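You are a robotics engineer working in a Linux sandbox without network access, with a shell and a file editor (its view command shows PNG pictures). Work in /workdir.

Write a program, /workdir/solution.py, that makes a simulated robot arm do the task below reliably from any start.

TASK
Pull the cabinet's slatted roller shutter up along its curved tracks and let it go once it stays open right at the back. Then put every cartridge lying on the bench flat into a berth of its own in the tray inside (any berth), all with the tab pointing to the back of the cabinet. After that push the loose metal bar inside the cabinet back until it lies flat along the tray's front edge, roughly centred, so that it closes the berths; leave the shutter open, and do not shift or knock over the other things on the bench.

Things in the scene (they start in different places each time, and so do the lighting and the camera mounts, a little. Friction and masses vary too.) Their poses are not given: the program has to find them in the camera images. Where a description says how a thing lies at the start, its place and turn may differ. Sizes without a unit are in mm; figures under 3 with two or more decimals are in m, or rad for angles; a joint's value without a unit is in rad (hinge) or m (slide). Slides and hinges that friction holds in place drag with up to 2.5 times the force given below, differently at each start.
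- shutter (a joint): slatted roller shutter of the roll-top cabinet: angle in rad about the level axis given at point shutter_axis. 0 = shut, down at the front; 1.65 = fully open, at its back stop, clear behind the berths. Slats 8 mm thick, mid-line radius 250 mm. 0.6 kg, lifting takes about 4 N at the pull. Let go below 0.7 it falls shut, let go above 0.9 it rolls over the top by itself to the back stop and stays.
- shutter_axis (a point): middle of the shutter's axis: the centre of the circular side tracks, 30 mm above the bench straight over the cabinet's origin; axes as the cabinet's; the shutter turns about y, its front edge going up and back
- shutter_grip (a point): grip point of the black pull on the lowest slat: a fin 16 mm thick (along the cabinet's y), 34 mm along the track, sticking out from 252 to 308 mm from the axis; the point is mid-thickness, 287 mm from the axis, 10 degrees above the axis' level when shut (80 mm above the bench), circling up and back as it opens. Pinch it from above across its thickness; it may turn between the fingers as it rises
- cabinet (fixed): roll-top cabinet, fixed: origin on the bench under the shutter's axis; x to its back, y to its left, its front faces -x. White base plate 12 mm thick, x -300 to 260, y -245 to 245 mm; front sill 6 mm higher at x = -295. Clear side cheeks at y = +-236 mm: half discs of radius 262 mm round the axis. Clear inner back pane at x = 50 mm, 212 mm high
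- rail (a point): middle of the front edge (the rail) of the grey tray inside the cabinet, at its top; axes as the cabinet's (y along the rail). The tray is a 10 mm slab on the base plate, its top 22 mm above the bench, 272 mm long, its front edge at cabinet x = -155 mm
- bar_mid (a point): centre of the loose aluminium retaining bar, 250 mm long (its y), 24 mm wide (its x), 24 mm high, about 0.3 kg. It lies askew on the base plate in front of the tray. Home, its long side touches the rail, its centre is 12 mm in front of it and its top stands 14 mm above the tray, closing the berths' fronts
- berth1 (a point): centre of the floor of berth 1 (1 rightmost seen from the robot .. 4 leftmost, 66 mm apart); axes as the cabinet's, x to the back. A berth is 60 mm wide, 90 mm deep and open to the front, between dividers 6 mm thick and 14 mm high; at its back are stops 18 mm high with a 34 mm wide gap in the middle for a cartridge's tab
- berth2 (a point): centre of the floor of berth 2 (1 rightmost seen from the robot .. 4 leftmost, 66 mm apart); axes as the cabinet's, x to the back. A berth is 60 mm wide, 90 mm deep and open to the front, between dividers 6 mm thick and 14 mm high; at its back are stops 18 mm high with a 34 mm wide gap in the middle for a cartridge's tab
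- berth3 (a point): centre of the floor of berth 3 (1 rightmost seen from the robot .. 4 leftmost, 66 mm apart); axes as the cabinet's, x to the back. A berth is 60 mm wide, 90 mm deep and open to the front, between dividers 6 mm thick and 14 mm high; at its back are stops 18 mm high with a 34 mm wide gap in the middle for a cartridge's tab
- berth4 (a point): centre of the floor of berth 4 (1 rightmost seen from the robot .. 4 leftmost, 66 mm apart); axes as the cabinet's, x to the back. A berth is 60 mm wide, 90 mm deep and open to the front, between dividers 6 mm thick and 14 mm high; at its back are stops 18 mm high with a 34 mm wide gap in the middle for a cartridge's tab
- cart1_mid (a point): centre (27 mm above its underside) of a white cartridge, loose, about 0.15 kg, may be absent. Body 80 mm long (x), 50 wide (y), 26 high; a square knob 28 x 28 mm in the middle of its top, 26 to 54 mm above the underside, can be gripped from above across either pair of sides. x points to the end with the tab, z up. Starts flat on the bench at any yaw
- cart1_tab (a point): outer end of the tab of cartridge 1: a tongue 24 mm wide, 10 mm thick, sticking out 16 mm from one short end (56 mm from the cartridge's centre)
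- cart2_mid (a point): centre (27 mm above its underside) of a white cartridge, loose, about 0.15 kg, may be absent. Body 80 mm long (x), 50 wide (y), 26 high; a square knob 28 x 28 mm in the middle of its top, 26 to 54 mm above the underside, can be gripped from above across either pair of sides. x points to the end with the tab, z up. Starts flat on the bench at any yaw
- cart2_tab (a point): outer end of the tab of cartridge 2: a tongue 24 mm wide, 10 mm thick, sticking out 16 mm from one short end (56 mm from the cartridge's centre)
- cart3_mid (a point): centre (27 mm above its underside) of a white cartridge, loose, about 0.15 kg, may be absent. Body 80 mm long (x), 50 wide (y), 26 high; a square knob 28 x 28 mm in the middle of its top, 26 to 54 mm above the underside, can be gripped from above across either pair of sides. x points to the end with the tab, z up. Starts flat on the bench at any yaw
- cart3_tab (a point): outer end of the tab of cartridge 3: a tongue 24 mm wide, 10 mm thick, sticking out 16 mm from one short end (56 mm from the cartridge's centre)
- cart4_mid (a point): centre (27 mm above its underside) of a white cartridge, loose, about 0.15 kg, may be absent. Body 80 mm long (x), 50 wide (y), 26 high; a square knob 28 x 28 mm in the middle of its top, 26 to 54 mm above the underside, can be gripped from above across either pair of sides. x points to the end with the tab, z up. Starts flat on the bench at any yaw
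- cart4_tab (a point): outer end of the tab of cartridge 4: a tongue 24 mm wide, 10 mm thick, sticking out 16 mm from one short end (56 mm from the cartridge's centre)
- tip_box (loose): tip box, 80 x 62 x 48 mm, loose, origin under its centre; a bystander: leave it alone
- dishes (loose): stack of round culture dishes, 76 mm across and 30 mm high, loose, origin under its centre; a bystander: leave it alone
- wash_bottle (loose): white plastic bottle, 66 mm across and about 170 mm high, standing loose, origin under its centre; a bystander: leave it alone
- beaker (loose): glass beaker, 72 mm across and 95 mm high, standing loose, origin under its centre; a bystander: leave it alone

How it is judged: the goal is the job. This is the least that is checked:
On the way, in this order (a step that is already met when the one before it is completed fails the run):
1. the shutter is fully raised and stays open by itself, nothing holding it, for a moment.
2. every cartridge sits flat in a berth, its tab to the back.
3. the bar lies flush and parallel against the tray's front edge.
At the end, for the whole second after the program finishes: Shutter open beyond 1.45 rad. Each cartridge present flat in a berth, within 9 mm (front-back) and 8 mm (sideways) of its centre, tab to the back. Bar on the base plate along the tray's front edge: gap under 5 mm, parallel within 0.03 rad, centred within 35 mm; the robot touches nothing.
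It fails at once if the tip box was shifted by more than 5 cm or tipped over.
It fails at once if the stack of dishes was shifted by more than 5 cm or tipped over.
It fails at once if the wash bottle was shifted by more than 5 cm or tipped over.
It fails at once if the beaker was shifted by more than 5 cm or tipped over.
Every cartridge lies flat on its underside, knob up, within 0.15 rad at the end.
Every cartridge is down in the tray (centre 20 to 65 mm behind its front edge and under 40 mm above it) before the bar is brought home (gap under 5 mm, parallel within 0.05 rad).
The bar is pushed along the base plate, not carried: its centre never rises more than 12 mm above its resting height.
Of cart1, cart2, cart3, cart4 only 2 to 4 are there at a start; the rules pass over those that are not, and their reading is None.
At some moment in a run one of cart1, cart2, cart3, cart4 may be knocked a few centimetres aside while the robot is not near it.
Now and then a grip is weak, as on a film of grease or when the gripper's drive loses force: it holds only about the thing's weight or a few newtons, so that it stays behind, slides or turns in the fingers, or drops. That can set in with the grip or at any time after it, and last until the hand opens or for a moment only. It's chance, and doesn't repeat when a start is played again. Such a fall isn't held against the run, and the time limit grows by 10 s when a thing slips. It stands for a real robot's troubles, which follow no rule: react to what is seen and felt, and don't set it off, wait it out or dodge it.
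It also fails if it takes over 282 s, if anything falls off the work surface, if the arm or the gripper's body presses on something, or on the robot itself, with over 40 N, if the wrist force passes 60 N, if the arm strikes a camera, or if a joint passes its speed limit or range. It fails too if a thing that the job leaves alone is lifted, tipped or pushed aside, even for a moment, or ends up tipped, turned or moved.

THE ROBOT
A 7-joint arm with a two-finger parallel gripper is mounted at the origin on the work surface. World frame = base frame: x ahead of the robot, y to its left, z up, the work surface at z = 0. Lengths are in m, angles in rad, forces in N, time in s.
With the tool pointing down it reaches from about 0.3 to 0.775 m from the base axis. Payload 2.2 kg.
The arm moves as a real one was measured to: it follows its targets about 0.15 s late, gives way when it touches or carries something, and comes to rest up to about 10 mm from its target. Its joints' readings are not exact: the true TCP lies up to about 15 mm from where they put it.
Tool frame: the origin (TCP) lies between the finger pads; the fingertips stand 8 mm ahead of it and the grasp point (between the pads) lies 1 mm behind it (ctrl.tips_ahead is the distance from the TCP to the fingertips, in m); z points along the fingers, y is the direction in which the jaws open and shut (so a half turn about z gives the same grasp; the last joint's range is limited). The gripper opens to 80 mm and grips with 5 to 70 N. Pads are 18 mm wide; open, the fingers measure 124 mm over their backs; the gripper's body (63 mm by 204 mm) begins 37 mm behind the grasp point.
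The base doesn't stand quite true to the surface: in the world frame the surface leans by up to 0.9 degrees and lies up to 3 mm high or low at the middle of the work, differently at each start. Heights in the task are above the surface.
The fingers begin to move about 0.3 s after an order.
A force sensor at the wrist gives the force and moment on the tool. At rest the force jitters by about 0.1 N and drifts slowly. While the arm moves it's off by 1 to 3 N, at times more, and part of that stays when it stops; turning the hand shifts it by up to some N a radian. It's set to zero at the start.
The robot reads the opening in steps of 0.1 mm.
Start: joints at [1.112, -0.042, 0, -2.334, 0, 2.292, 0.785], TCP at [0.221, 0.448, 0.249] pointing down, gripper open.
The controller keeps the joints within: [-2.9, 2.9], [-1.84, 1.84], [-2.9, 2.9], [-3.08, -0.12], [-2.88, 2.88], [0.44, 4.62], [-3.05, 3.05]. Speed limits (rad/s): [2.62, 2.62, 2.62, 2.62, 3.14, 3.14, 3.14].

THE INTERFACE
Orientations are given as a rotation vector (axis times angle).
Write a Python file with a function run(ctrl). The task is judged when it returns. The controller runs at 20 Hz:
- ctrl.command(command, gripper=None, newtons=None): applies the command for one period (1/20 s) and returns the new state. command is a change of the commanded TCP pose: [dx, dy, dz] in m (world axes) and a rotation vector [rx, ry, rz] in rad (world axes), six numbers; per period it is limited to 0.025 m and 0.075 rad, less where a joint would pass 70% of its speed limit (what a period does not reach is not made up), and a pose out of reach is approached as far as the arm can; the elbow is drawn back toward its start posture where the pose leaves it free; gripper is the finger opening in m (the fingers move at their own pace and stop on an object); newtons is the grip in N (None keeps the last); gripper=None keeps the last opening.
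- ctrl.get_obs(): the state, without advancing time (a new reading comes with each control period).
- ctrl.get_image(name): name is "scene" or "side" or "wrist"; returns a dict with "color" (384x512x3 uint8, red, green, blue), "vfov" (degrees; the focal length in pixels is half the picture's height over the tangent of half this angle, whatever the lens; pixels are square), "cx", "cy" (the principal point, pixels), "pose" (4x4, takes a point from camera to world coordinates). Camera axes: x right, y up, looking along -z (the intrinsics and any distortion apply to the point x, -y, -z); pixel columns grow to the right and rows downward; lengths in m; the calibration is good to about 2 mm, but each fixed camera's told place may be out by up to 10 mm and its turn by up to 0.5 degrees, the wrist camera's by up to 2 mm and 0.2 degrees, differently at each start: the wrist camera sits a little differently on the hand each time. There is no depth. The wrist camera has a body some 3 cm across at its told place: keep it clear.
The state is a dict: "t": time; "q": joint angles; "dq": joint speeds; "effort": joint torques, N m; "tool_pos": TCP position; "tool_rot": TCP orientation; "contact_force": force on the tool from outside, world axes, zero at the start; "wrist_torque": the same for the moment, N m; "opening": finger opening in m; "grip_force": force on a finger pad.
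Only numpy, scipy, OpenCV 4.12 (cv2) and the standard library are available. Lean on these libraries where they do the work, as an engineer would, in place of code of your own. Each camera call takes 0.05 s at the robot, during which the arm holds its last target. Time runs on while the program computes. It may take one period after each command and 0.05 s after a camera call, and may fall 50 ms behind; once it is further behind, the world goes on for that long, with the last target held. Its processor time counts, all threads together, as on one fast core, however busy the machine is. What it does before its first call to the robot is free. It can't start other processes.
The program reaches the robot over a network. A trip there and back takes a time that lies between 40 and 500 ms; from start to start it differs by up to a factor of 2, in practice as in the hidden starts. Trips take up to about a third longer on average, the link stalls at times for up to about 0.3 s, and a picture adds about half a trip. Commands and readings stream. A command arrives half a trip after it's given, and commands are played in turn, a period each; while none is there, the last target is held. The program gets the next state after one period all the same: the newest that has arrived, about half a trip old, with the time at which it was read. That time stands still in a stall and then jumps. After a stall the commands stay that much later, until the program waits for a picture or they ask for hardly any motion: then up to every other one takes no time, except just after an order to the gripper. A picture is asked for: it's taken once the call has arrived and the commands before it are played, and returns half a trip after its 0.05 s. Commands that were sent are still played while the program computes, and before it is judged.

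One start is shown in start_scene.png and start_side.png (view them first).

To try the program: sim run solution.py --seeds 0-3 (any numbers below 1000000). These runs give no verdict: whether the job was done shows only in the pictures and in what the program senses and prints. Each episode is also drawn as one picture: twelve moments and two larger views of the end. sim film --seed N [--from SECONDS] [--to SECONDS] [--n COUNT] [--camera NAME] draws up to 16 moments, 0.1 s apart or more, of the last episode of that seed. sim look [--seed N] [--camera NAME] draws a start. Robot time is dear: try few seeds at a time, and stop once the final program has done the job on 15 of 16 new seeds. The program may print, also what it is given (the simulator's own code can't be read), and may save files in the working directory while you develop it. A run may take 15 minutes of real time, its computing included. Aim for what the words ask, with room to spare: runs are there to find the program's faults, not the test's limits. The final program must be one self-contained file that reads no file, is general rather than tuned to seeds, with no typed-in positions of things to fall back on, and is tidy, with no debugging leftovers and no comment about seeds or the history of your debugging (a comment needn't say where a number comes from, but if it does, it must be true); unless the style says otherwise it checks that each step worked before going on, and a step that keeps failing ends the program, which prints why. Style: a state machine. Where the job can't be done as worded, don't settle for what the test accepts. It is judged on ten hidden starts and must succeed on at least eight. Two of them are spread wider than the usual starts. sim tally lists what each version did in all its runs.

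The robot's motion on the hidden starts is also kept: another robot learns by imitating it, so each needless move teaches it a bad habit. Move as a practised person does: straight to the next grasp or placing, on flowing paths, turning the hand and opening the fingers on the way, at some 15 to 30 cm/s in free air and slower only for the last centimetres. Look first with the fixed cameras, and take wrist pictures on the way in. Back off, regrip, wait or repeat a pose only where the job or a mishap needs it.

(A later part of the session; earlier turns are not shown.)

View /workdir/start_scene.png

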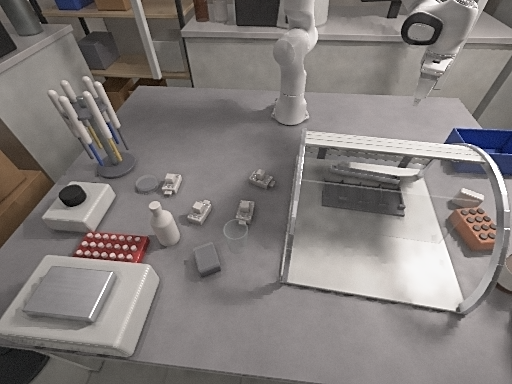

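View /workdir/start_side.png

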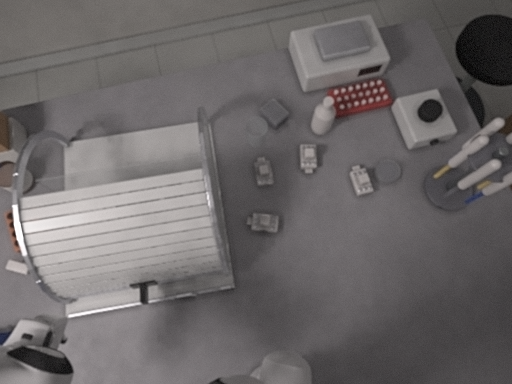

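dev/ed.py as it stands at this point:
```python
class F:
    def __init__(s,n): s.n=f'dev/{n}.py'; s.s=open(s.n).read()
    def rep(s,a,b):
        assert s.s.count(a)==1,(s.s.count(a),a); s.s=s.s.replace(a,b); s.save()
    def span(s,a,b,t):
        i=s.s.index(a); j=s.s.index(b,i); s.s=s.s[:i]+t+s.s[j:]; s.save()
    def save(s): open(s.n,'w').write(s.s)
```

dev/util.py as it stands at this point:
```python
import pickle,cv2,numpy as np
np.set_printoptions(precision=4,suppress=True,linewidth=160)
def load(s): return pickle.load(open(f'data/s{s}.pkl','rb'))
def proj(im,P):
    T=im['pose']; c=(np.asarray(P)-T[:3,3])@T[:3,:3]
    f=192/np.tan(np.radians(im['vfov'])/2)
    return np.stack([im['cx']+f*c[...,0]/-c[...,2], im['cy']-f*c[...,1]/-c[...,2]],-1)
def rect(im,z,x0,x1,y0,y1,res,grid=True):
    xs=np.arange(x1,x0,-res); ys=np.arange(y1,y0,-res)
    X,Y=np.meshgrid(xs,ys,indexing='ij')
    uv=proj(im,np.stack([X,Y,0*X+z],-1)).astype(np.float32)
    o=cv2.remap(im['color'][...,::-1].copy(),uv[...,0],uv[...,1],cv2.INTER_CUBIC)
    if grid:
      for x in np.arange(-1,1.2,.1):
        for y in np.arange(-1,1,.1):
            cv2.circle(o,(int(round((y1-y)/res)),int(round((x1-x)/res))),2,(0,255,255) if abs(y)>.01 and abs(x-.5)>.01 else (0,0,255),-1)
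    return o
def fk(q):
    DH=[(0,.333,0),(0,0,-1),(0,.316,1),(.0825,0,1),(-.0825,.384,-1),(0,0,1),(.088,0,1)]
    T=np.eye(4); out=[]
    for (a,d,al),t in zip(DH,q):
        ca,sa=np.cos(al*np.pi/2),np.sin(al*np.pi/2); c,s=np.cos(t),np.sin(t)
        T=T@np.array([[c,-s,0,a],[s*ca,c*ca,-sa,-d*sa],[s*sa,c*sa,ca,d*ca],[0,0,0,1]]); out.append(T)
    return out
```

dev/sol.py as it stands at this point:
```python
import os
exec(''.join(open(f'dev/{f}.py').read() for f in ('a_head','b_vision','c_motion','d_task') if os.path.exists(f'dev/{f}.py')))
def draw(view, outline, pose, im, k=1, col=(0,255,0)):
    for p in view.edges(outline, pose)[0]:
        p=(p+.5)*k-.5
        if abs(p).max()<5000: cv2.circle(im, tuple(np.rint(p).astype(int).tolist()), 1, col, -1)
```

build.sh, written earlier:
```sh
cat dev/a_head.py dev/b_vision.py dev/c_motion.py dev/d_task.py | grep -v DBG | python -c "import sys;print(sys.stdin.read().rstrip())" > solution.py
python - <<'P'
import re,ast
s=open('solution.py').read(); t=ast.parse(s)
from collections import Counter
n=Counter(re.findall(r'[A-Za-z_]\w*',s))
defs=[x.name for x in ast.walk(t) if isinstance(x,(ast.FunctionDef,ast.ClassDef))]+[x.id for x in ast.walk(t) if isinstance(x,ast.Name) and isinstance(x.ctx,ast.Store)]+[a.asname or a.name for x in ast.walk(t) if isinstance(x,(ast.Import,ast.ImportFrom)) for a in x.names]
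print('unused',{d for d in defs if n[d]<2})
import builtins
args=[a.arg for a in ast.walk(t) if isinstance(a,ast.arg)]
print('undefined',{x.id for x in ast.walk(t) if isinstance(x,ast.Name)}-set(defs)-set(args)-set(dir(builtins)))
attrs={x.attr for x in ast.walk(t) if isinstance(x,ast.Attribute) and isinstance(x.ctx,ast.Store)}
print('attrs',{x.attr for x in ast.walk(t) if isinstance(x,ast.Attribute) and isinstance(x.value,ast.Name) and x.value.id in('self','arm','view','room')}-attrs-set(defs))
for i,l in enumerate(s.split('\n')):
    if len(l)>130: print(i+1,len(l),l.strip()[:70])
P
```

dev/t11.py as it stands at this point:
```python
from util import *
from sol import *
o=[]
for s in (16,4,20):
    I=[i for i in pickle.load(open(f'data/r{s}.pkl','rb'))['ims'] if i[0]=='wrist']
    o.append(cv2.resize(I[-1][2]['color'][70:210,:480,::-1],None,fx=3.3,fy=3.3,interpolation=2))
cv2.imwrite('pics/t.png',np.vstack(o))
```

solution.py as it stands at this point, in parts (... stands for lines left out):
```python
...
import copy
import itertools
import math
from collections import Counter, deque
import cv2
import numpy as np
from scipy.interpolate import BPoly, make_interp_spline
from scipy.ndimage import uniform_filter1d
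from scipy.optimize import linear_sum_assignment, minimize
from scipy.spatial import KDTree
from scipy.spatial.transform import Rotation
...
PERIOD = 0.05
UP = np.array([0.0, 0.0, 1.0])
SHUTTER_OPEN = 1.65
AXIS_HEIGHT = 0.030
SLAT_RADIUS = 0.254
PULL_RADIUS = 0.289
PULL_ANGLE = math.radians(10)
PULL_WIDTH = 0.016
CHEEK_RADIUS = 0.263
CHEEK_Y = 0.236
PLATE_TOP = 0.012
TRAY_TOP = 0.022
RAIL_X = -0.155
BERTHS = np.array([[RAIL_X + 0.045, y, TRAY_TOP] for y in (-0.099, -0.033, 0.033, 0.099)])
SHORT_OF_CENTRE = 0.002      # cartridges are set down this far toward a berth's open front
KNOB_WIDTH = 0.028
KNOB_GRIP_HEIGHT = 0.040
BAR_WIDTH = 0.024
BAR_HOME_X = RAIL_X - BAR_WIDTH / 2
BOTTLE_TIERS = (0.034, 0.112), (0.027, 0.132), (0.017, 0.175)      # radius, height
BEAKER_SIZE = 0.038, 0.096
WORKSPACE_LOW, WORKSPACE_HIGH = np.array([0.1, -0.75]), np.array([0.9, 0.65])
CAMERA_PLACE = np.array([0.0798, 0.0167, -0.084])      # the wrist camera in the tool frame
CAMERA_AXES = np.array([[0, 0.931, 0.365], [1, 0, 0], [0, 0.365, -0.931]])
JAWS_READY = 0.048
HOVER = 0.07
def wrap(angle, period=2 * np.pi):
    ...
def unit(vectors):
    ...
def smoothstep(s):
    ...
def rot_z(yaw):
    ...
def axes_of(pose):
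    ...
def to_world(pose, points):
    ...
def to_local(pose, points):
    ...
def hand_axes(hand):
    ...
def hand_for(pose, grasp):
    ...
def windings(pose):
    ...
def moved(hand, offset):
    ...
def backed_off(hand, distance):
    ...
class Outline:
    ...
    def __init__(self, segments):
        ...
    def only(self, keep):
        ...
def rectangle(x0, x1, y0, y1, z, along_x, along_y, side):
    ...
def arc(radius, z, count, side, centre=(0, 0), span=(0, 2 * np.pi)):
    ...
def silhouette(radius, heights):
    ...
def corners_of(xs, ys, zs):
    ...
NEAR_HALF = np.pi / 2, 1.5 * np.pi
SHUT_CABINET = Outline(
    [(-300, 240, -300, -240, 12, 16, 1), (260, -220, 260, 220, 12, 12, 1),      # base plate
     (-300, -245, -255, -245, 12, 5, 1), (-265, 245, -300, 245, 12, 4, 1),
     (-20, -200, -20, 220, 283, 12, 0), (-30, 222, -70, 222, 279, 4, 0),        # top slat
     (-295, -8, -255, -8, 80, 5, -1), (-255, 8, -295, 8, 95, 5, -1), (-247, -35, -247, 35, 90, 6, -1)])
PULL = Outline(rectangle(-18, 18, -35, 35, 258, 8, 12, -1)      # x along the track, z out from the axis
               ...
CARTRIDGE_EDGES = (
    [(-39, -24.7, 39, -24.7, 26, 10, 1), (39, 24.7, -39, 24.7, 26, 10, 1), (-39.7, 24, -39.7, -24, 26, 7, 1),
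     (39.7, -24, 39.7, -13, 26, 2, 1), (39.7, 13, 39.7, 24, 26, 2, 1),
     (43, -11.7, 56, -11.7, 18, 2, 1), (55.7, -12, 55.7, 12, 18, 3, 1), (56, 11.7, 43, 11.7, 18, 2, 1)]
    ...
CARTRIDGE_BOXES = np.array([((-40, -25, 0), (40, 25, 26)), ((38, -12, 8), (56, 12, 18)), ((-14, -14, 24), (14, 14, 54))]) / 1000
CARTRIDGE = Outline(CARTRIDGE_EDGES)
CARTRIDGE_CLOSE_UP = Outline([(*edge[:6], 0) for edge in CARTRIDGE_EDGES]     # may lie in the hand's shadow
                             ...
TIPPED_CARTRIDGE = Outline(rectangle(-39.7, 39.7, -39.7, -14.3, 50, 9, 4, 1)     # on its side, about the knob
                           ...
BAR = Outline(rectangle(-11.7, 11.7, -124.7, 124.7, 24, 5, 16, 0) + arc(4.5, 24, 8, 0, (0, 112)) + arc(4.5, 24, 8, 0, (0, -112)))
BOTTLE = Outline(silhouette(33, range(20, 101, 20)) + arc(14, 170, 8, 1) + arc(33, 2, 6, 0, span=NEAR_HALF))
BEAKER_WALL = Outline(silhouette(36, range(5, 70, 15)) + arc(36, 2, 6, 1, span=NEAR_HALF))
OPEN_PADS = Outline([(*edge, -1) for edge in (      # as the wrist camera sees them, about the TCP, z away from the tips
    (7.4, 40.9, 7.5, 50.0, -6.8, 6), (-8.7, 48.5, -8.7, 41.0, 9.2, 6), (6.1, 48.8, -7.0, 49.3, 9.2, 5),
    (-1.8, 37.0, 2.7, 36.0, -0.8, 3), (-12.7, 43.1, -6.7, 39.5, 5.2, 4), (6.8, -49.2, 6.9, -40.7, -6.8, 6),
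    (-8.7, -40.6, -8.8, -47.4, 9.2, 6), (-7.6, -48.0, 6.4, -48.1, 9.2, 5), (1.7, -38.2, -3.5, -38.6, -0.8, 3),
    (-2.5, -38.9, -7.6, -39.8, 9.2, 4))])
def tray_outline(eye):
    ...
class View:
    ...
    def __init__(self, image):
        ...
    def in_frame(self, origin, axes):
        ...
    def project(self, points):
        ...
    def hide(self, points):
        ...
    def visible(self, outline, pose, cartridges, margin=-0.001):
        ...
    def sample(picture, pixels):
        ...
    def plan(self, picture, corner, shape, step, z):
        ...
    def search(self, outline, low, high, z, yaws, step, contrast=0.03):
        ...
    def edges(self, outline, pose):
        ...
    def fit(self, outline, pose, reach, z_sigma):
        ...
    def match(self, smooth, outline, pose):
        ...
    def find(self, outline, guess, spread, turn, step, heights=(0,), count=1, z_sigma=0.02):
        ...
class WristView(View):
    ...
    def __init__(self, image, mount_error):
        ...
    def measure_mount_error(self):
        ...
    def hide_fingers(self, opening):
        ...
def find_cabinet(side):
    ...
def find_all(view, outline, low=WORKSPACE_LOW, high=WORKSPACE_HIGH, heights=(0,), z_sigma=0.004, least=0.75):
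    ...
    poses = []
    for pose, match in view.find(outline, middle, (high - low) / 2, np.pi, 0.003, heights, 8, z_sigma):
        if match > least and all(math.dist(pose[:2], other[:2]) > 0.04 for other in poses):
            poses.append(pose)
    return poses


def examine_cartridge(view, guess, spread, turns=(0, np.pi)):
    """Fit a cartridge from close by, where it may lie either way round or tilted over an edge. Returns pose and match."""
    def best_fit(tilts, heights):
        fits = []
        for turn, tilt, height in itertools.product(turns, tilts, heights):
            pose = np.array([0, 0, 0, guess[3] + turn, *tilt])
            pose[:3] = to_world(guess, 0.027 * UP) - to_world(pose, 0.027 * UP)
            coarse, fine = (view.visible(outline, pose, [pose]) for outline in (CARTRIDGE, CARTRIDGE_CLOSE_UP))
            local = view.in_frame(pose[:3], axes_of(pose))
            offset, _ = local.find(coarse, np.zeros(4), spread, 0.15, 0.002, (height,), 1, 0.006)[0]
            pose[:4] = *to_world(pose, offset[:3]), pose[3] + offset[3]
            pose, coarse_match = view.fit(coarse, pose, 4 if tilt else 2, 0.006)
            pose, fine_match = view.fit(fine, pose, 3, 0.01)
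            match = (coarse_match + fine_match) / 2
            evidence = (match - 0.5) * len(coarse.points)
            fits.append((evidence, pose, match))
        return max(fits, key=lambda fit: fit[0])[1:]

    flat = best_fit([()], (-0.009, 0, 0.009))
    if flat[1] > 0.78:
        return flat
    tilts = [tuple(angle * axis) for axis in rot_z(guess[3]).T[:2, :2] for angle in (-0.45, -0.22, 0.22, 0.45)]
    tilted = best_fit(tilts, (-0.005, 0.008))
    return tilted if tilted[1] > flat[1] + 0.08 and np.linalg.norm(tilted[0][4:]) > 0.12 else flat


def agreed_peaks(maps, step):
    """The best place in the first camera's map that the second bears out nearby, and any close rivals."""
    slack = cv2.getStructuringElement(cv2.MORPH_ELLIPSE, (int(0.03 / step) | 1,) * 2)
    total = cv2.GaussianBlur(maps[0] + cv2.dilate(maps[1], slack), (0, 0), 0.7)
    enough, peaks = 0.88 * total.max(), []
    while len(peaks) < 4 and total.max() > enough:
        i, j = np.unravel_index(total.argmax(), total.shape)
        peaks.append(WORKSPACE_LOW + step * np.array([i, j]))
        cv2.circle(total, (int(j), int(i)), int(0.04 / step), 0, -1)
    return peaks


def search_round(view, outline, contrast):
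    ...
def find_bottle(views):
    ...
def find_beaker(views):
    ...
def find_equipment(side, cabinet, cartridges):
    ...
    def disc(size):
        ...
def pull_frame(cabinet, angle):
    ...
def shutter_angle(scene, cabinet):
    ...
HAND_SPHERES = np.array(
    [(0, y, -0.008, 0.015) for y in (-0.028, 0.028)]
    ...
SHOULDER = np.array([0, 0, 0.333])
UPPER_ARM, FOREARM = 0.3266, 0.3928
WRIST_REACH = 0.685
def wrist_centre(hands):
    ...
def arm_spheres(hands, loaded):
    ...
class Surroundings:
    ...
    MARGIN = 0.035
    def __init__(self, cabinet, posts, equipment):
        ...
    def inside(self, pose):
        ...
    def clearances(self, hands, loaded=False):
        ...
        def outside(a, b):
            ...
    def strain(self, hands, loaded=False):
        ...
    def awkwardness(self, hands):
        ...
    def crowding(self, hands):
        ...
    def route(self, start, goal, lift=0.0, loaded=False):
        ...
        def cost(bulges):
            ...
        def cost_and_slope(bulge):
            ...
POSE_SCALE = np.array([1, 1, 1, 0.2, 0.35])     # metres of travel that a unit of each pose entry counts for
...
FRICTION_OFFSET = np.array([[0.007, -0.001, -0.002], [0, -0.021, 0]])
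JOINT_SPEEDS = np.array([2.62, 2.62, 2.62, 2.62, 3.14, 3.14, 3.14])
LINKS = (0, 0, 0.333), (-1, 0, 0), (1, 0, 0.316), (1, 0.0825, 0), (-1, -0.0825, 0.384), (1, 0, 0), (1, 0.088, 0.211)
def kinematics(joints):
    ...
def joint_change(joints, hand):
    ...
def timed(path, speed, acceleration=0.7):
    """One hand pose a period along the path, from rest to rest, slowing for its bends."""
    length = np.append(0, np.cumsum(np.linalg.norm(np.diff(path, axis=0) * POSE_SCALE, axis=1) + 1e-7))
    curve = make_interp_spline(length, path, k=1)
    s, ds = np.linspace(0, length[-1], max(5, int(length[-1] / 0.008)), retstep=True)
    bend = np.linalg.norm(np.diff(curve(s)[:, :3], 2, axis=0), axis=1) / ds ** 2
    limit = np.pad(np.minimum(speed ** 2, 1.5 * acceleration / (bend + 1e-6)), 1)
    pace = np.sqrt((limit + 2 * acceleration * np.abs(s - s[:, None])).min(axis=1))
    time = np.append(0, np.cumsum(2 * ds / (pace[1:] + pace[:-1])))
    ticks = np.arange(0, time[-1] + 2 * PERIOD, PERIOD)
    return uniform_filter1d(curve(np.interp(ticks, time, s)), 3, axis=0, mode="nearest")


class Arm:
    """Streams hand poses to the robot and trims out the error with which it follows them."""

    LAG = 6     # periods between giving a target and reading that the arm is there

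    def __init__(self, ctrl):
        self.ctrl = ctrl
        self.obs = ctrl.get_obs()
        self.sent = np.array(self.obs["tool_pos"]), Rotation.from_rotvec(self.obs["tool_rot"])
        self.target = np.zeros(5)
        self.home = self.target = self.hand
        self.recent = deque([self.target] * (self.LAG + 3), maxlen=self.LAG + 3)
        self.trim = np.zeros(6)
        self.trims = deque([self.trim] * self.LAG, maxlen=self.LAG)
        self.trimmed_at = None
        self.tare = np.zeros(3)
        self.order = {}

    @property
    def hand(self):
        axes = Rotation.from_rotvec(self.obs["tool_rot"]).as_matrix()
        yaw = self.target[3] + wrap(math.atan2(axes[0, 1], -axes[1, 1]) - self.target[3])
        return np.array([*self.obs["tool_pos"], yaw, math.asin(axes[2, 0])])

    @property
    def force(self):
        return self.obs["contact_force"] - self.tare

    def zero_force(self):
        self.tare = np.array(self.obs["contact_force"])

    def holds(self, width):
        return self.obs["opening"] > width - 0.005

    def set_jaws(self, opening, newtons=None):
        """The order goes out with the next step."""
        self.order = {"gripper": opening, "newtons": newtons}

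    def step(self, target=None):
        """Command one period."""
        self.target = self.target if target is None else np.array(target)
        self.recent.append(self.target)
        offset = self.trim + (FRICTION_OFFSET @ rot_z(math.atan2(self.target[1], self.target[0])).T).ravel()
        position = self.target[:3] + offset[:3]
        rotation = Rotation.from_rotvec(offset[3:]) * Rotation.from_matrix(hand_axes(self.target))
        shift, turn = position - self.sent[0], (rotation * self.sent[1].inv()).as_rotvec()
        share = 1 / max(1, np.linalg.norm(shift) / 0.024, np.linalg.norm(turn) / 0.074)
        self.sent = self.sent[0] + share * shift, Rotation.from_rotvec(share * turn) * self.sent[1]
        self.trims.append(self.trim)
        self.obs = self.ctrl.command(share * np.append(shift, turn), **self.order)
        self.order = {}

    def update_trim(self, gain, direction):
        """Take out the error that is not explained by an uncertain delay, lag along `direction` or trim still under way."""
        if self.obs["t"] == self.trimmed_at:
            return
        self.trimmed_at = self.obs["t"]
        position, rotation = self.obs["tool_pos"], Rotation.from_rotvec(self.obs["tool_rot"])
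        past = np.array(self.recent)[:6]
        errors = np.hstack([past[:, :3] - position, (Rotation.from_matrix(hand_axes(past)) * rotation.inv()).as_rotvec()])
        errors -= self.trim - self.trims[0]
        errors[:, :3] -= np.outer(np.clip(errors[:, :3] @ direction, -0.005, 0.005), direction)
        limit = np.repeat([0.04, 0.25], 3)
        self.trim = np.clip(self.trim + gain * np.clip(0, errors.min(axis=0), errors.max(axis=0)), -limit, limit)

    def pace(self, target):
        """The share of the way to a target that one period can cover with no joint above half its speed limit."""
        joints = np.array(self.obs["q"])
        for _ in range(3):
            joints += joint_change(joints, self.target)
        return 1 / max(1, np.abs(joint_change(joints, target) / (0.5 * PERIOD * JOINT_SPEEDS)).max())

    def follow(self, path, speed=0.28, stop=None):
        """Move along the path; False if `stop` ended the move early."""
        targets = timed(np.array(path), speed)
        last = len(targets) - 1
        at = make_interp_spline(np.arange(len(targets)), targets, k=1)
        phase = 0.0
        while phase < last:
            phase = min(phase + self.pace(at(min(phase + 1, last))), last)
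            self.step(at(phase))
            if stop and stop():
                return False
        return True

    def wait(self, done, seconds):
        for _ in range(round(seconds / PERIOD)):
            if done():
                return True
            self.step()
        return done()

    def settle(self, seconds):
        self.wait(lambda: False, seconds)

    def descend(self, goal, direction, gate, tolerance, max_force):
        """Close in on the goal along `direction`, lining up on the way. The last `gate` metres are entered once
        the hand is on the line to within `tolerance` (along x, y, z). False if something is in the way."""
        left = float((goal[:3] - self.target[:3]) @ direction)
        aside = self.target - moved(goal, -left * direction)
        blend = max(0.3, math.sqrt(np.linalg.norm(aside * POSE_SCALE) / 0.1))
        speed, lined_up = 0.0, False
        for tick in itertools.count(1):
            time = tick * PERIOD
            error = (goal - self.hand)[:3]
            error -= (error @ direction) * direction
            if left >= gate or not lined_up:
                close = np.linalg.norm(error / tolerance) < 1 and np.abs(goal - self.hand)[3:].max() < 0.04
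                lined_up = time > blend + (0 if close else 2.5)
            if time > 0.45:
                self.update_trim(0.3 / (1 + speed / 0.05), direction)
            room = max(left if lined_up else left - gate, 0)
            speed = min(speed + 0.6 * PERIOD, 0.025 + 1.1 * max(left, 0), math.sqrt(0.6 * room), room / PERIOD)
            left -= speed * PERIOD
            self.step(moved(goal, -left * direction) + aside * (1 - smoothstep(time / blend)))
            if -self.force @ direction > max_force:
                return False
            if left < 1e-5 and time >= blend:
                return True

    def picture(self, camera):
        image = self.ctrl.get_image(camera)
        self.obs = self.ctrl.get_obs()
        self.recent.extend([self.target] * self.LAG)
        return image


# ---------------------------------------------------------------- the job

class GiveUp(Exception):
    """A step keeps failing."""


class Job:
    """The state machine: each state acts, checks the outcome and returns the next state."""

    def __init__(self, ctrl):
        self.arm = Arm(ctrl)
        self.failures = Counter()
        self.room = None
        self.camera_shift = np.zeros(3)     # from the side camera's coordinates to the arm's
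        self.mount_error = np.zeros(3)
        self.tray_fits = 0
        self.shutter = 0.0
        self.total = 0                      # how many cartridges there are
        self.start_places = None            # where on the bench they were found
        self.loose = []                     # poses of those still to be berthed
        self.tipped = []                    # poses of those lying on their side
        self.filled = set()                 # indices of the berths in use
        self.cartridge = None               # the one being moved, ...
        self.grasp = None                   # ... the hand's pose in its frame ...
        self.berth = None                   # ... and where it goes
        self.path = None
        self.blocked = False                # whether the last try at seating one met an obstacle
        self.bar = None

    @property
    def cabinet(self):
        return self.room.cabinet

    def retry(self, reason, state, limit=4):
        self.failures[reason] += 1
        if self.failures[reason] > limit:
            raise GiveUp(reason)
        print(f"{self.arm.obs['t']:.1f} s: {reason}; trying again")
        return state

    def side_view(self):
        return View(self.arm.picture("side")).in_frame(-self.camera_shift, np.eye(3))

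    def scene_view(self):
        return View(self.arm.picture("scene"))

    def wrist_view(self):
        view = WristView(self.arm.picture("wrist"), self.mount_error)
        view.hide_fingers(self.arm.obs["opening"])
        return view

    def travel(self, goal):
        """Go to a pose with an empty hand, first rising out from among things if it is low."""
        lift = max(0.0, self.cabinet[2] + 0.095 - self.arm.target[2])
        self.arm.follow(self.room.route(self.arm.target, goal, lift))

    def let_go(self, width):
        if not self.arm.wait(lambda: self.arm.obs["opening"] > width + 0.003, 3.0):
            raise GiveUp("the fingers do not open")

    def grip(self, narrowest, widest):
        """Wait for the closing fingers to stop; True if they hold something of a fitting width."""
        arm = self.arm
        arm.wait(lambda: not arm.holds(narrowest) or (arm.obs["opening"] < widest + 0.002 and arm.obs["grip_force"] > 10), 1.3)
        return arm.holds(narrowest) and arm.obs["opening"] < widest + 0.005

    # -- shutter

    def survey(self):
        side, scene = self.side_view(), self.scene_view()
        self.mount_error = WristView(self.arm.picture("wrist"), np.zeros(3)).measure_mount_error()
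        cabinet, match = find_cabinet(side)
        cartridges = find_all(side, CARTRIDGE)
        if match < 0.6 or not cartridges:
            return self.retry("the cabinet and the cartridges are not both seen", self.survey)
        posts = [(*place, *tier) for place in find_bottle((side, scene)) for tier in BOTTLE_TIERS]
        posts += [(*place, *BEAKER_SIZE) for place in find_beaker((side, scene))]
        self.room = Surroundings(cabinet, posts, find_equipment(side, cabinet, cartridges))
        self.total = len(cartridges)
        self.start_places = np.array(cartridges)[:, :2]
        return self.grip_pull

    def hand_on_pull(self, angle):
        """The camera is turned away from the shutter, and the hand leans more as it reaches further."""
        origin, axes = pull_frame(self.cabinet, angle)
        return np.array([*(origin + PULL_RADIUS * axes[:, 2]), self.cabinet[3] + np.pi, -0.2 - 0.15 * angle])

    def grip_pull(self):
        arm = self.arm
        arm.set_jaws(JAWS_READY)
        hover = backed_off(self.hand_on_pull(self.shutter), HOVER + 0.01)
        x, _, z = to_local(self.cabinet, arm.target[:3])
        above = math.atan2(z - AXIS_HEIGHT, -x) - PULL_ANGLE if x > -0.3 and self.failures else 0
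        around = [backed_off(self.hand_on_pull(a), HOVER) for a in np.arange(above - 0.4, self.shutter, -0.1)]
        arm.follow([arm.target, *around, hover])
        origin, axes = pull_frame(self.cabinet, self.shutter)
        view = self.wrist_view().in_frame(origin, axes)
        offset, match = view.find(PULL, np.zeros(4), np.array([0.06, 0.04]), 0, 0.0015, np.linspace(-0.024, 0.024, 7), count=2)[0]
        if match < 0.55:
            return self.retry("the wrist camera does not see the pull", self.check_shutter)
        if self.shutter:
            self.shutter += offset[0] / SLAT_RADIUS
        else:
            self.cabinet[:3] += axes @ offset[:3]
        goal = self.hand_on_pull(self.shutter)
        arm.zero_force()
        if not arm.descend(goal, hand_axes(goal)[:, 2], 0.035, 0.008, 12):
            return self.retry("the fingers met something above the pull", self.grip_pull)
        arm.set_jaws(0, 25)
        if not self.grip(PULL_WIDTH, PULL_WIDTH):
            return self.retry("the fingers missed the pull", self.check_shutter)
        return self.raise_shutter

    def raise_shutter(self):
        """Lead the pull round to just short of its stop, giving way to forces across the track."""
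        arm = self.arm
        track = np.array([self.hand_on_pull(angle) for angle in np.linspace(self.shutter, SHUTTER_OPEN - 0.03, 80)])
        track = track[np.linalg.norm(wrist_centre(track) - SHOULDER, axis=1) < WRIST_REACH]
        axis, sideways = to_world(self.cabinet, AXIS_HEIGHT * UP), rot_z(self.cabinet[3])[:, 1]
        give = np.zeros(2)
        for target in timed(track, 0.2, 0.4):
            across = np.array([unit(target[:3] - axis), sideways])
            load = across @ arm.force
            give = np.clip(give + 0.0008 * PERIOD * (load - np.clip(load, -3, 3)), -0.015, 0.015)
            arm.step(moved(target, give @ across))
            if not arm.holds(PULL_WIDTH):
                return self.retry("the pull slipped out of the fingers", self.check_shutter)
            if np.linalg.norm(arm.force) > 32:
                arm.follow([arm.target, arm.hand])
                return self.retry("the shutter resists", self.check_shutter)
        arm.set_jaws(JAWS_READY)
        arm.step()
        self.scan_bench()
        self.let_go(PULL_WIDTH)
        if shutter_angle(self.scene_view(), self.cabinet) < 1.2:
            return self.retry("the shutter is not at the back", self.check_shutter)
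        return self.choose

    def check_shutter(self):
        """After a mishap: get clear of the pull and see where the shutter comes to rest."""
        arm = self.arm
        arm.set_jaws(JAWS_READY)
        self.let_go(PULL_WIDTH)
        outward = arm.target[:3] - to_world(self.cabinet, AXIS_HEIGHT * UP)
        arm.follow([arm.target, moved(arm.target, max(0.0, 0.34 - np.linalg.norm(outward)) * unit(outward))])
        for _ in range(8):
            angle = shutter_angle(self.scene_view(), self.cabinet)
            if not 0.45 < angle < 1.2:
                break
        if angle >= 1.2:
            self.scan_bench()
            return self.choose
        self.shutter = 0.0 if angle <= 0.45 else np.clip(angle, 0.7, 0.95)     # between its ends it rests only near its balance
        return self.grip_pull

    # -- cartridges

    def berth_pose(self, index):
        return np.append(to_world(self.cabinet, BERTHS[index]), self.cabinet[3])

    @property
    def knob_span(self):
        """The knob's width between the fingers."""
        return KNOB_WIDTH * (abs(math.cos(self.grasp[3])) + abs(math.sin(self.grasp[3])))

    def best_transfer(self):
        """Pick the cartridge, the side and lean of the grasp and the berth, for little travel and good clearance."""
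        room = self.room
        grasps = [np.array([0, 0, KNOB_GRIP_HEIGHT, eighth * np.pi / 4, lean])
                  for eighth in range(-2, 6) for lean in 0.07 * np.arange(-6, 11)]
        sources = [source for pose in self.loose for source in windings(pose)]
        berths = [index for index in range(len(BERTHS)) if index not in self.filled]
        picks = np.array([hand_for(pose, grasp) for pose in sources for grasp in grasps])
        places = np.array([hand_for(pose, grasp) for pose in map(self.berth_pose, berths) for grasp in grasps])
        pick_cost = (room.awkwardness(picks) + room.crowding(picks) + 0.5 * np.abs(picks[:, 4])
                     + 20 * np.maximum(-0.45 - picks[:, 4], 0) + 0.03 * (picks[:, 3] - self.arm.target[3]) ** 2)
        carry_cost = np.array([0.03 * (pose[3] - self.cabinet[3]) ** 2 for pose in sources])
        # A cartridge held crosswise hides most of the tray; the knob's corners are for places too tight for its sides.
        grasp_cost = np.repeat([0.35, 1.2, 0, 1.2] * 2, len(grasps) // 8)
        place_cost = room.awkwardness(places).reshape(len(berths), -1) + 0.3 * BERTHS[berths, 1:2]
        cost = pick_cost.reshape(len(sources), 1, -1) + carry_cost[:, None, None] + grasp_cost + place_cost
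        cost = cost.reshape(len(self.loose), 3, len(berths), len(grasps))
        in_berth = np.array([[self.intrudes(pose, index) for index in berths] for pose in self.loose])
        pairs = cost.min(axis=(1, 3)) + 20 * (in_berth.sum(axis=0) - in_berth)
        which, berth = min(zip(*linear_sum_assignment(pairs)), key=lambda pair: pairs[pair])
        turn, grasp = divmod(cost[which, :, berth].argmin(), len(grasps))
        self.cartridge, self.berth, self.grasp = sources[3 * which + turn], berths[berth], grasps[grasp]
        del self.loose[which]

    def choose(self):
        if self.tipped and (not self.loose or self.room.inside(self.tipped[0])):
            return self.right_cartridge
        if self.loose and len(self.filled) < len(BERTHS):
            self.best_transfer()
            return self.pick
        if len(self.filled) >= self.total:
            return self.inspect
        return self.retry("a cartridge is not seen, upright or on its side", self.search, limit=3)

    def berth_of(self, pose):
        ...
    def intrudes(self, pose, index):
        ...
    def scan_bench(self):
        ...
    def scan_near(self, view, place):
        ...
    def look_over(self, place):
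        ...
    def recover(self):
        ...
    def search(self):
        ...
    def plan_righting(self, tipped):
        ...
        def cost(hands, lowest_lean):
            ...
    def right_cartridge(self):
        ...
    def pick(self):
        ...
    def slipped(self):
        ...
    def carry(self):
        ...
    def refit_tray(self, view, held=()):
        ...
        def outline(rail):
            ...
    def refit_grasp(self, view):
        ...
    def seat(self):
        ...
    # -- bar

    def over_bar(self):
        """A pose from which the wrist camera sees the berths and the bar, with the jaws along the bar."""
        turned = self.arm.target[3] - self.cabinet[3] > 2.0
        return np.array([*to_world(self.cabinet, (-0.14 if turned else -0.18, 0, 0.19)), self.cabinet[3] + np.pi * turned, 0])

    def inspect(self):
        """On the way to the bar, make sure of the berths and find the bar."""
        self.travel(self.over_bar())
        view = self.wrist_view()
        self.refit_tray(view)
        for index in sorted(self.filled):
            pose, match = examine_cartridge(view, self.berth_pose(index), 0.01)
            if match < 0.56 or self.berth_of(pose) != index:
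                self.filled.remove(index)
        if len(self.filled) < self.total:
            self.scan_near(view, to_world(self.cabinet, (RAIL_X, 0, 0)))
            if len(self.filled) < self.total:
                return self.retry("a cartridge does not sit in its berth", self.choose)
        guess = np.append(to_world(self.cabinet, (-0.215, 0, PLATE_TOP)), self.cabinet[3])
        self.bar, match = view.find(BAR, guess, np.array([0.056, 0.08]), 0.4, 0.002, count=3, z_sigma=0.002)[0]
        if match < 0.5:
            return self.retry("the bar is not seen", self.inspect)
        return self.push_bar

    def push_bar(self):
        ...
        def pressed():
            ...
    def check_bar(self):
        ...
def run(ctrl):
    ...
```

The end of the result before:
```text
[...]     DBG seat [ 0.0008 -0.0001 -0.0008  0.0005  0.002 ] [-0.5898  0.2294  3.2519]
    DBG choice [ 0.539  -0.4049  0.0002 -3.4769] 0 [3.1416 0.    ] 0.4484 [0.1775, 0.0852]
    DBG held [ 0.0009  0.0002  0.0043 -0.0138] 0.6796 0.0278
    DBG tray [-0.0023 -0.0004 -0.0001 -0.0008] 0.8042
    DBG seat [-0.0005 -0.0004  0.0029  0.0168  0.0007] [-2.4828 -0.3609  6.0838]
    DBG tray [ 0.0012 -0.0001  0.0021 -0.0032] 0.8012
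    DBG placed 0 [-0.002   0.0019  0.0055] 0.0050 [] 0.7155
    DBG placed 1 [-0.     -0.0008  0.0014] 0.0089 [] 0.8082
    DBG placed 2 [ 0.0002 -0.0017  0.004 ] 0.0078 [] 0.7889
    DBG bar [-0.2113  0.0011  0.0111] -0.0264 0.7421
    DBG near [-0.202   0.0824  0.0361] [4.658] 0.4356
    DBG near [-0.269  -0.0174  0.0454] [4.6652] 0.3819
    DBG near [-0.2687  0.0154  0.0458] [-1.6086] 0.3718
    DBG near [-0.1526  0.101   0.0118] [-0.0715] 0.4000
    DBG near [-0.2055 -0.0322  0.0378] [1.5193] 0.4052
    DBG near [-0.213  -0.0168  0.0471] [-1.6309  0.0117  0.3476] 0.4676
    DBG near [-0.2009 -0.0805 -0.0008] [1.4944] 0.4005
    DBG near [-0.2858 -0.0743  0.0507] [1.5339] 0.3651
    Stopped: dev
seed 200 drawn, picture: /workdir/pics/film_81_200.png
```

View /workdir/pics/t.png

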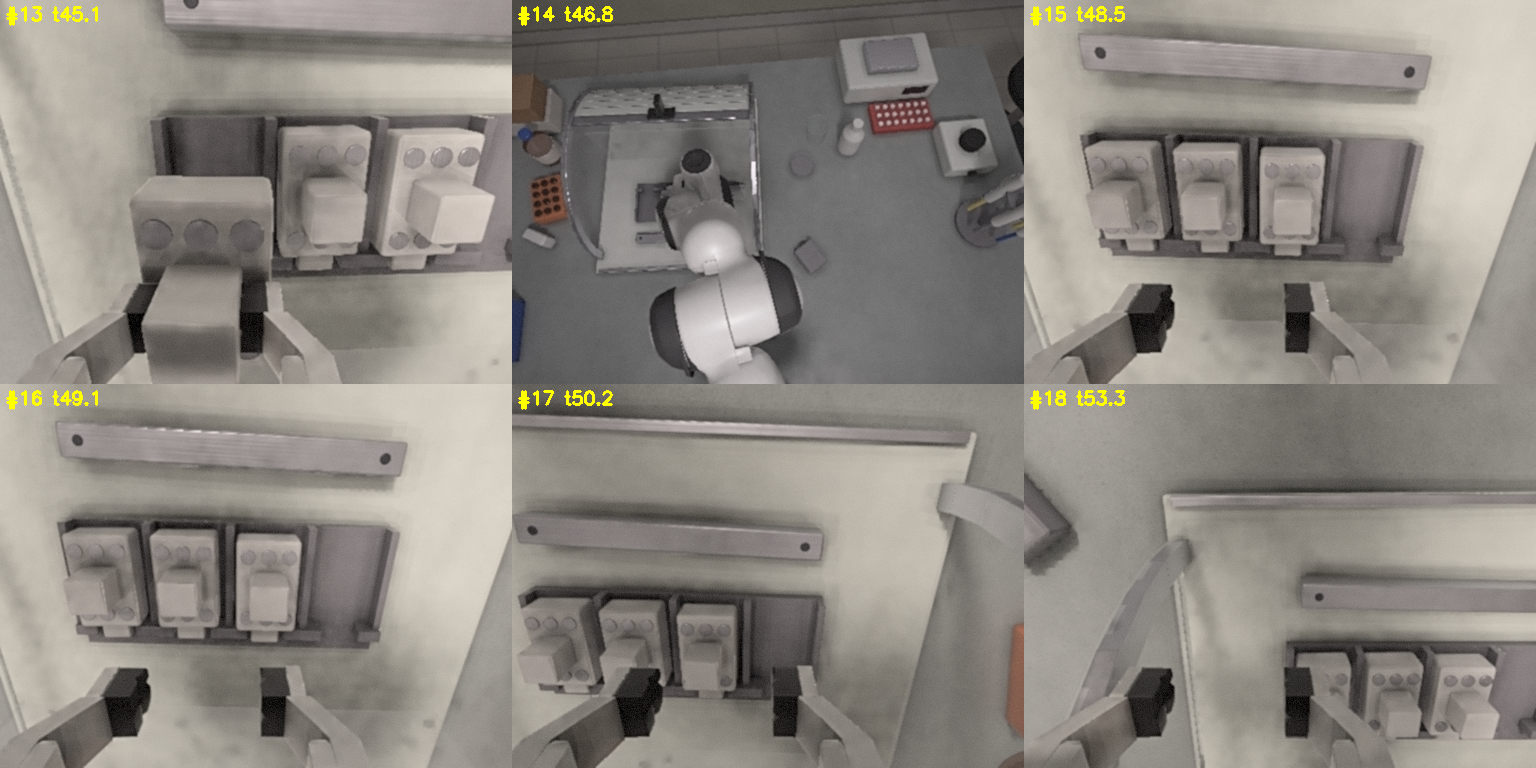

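```bash
cd /workdir && cat > dev/e14.py <<'E'
from ed import F
d=F('d_task'); b=F('b_vision')
b.span("def examine_cartridge(","def agreed_peaks(",'''def fit_cartridge(view, guess, spread, turns=(0,), tilts=((),), heights=(0,), z_sigma=0.006):
    """The best supported fit, as pose and match, among those that start with these turns, tilts and heights."""
    fits = []
    for turn, tilt, height in itertools.product(turns, tilts, heights):
        pose = np.array([0, 0, 0, guess[3] + turn, *tilt])
        pose[:3] = to_world(guess, 0.027 * UP) - to_world(pose, 0.027 * UP)
        coarse, fine = (view.visible(outline, pose, [pose]) for outline in (CARTRIDGE, CARTRIDGE_CLOSE_UP))
        local = view.in_frame(pose[:3], axes_of(pose))
        offset, _ = local.find(coarse, np.zeros(4), spread, 0.15, 0.002, (height,), 1, z_sigma)[0]
        pose[:4] = *to_world(pose, offset[:3]), pose[3] + offset[3]
        pose, coarse_match = view.fit(coarse, pose, 4 if tilt else 2, z_sigma)
        pose, fine_match = view.fit(fine, pose, 3, 1.5 * z_sigma)
        match = (coarse_match + fine_match) / 2
        support = (match - 0.5) * len(coarse.points)
        fits.append((support, pose, match))
    return max(fits, key=lambda fit: fit[0])[1:]


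def examine_cartridge(view, guess, spread, turns=(0, np.pi)):
    """Fit a cartridge from close by, where it may lie either way round or tilted over an edge."""
    flat = fit_cartridge(view, guess, spread, turns, heights=(-0.009, 0, 0.009))
    if flat[1] > 0.78:
        return flat
    tilts = [tuple(angle * axis) for axis in rot_z(guess[3]).T[:2, :2] for angle in (-0.45, -0.22, 0.22, 0.45)]
    tilted = fit_cartridge(view, guess, spread, turns, tilts, (-0.005, 0.008))
    return tilted if tilted[1] > flat[1] + 0.08 and np.linalg.norm(tilted[0][4:]) > 0.12 else flat


''')
E
python dev/e14.py; cat > dev/t25.py <<'E'
from util import *
from sol import *
import sys,time
rng=np.random.default_rng(0)
for s in sys.argv[1:]:
    d=pickle.load(open(f'data/r{s}.pkl','rb')); I=d['ims']; me=WristView(I[2][2],np.zeros(3)).measure_mount_error()
    T={c[0]:c[3] for c in d['calls'] if c[1]=='TRAY' and np.linalg.norm(c[2][:2])>.3 and abs(c[2][2])<.02 and c[4]>.6}
    rail=np.median(list(T.values()),axis=0); cab=np.append(to_world(rail,(-RAIL_X,0,0)),rail[3])
    for k,i in enumerate(I):
        p=to_local(cab,i[3]['tool_pos'])
        if i[0]=='wrist' and i[3]['t']>20 and .04<i[3]['opening']<.07 and abs(p[1])<.03 and p[2]>.16:
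            v=WristView(i[2],me); v.hide_fingers(i[3]['opening']); out=[]
            for b in range(4):
                R=[]
                for _ in range(5):
                    B=np.append(to_world(cab,BERTHS[b]),cab[3]); G=B+np.append(rng.normal(0,.002,3),0)
                    P,m=fit_cartridge(v,G,.007,heights=(-.003,.002),z_sigma=.001)
                    Q,n=examine_cartridge(v,G,.01) if m>.5 else (P,m); e=to_local(G,Q[:3]); bad=len(Q)>4 or abs(wrap(Q[3]-G[3]))>.15 or (np.abs(e-(.001,0,0))>(.008,.008,.013)).any()
                    R.append((m,n-m if bad else -1,*to_local(B,P[:3])*1e3))
                R=np.array(R); out.append('%.2f-%.2f %s x%3.0f..%3.0f'%(R[:,0].min(),R[:,0].max(),'riv%+.2f'%R[:,1].max() if R[:,1].max()>-1 else ' '*8,R[:,2].min(),R[:,2].max()))
            print('%4s %2d'%(s,k),' | '.join(out))
E
python dev/t25.py 200 100 101 102 103 0 1000 1 2 5 6 7 44 28
```

```text
 200 15 0.64-0.71          x -2..  0 | 0.80-0.81          x -1..  0 | 0.79-0.79          x -0..  1 | 0.34-0.39 riv+0.00 x-14.. -3
 200 16 0.75-0.76          x -2.. -1 | 0.81-0.85          x -2.. -1 | 0.82-0.84          x  0..  1 | 0.36-0.44 riv+0.00 x-12.. -3
 100 18 0.79-0.79          x -1.. -0 | 0.86-0.87          x  0..  2 | 0.87-0.88          x -1..  1 | 0.88-0.89          x  3..  4
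 101 12 0.29-0.35 riv+0.00 x-12.. -9 | 0.86-0.87          x -2.. -1 | 0.85-0.87 riv+0.00 x -1..  0 | 0.33-0.38 riv+0.00 x-11.. -1
 102 13 0.31-0.40 riv+0.00 x -6..  6 | 0.90-0.90          x  2..  3 | 0.85-0.87          x  1..  2 | 0.28-0.33 riv+0.00 x-10..  2
 103 20 0.41-0.85          x-13..  3 | 0.83-0.84          x  5..  5 | 0.80-0.82 riv-0.00 x  5..  6 | 0.77-0.79          x  4..  4
   0 18 0.41-0.44 riv+0.00 x-12..  4 | 0.87-0.88          x -1..  1 | 0.89-0.90          x -1..  1 | 0.87-0.88          x -3.. -0
   0 22 0.84-0.85          x -0..  0 | 0.87-0.87          x -1..  0 | 0.89-0.90          x -2..  0 | 0.85-0.88          x -3.. -1
1000 18 0.85-0.85          x -2.. -0 | 0.87-0.87          x -1..  0 | 0.89-0.89 riv+0.00 x -1..  0 | 0.34-0.44 riv+0.00 x -2..  4
   1 15 0.80-0.81          x  2..  2 | 0.82-0.82          x  1..  1 | 0.84-0.84          x -5.. -5 | 0.24-0.27          x -6..  6
   2 15 0.85-0.88          x -1..  0 | 0.87-0.89          x  0..  1 | 0.86-0.89          x -2.. -1 | 0.39-0.48 riv+0.00 x-11.. -4
   5 23 0.43-0.45 riv+0.00 x-11.. -7 | 0.89-0.90          x  1..  3 | 0.88-0.89 riv+0.01 x  4..  5 | 0.32-0.40 riv+0.00 x-11.. -7
   6 27 0.75-0.76          x -2..  0 | 0.85-0.85 riv-0.00 x -0..  1 | 0.85-0.86          x -1..  0 | 0.86-0.87          x -1..  1
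   7 18 0.36-0.39 riv+0.00 x -5..  7 | 0.40-0.46          x  0..  4 | 0.82-0.84          x  0..  0 | 0.35-0.38 riv+0.00 x -7..  9
   7 22 0.35-0.41 riv+0.00 x -6..  3 | 0.87-0.88          x  4..  4 | 0.77-0.80          x  0..  0 | 0.31-0.36 riv+0.00 x -8.. -6
  44 18 0.89-0.91          x  2..  2 | 0.88-0.89          x  2..  3 | 0.80-0.90 riv+0.00 x  2..  3 | 0.89-0.89 riv-0.00 x  4..  4
  28 18 0.86-0.86          x  2..  2 | 0.86-0.86          x  2..  3 | 0.85-0.86          x  2..  2 | 0.80-0.82          x -0..  0
```

```bash
cd /workdir && cat > dev/e15.py <<'E'
from ed import F
d=F('d_task')
d.span("    def inspect(self):","        if len(self.filled) < self.total:\n            self.scan_near",'''    def is_seated(self, view, index):
        """Whether a cartridge sits properly in this berth, and no other pose explains the picture clearly better."""
        berth = self.berth_pose(index)
        pose, match = fit_cartridge(view, berth, 0.007, heights=(-0.004, 0, 0.003), z_sigma=0.001)
        if match < 0.8:
            rival, rival_match = examine_cartridge(view, berth, 0.01)
            if rival_match > match + 0.05:
                pose, match = rival, rival_match
        print('DBG placed', index, to_local(berth, pose[:3]), pose[3] - berth[3], pose[4:], match)
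        return match > 0.58 and self.berth_of(pose) == index

    def inspect(self):
        """On the way to the bar, make sure of the berths and find the bar."""
        self.travel(self.over_bar())
        self.arm.settle(0.1)
        view = self.wrist_view()
        self.refit_tray(view)
        self.filled = {index for index in self.filled if self.is_seated(view, index)}
        if len(self.filled) < self.total:
            view = self.wrist_view()
            self.filled |= {index for index in self.free_berths if self.is_seated(view, index)}
''')
d.rep("berths = [index for index in range(len(BERTHS)) if index not in self.filled]","berths = self.free_berths")
d.rep('''    @property
    def knob_span''','''    @property
    def free_berths(self):
        return [index for index in range(len(BERTHS)) if index not in self.filled]

    @property
    def knob_span''')
d.rep("if self.loose and len(self.filled) < len(BERTHS):","if self.loose and self.free_berths:")
d.rep("""4), 0]))
        self.scan_bench()
        return self.choose
""","""4), 0]))
        self.scan_bench()
        return self.choose if self.loose or self.tipped else self.inspect
""")
E
python dev/e15.py; bash dev/build.sh; sim run solution.py --seeds 204-207
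```

```text
unused {'run'}
undefined set()
attrs set()
seed 204: ran (67.38 s, 1.06 s of it while the program computed)
  peaks (forces smoothed over 0.04 s; joint_speed as a share of its limit): {'wrist_N': 14.46, 'joint_speed': 0.41}
  printed:
    Done: shutter open, 4 cartridges berthed, bar 0 mm from the rail and 4 mm off centre
seed 205: ran (64.13 s, 2.28 s of it while the program computed)
  peaks (forces smoothed over 0.04 s; joint_speed as a share of its limit): {'wrist_N': 16.19, 'joint_speed': 0.44}
  printed:
    Done: shutter open, 4 cartridges berthed, bar 1 mm from the rail and 3 mm off centre
seed 206: ran (75.21 s, 4.91 s of it while the program computed)
  peaks (forces smoothed over 0.04 s; joint_speed as a share of its limit): {'wrist_N': 14.39, 'joint_speed': 0.47}
  printed:
    57.0 s: a cartridge does not sit in its berth; trying again
    57.0 s: a cartridge is not seen, upright or on its side; trying again
    Done: shutter open, 4 cartridges berthed, bar 1 mm from the rail and 3 mm off centre
seed 207: ran (41.6 s, 1.04 s of it while the program computed)
  peaks (forces smoothed over 0.04 s; joint_speed as a share of its limit): {'wrist_N': 14.29, 'joint_speed': 0.54}
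  printed:
    Done: shutter open, 2 cartridges berthed, bar 0 mm from the rail and 2 mm off centre
seed 204 drawn, picture: /workdir/pics/film_85_204.png
seed 205 drawn, picture: /workdir/pics/film_85_205.png
seed 206 drawn, picture: /workdir/pics/film_85_206.png
seed 207 drawn, picture: /workdir/pics/film_85_207.png
4 run
```

```bash
cd /workdir && sim film --seed 206 --from 54 --to 72 --n 16 --camera wrist; cat > dev/ends.py <<'E'
from util import *
import sys,glob,os
o=[]
for s in sys.argv[1:]:
    x=cv2.imread(max(glob.glob(f'pics/film_*_{s}.png'),key=os.path.getmtime))[675:]; x=cv2.resize(x,None,fx=.7,fy=.7,interpolation=cv2.INTER_AREA); cv2.putText(x,s,(5,35),0,.7,(0,255,255),2); o.append(x)
cv2.imwrite('pics/e.png',np.vstack([np.hstack(o[i:i+2]) for i in range(0,len(o),2)]))
E
python dev/ends.py 204 205 206 207
```

View /workdir/pics/part_4_206.png

View /workdir/pics/e.png

```text
picture: /workdir/pics/part_4_206.png
```

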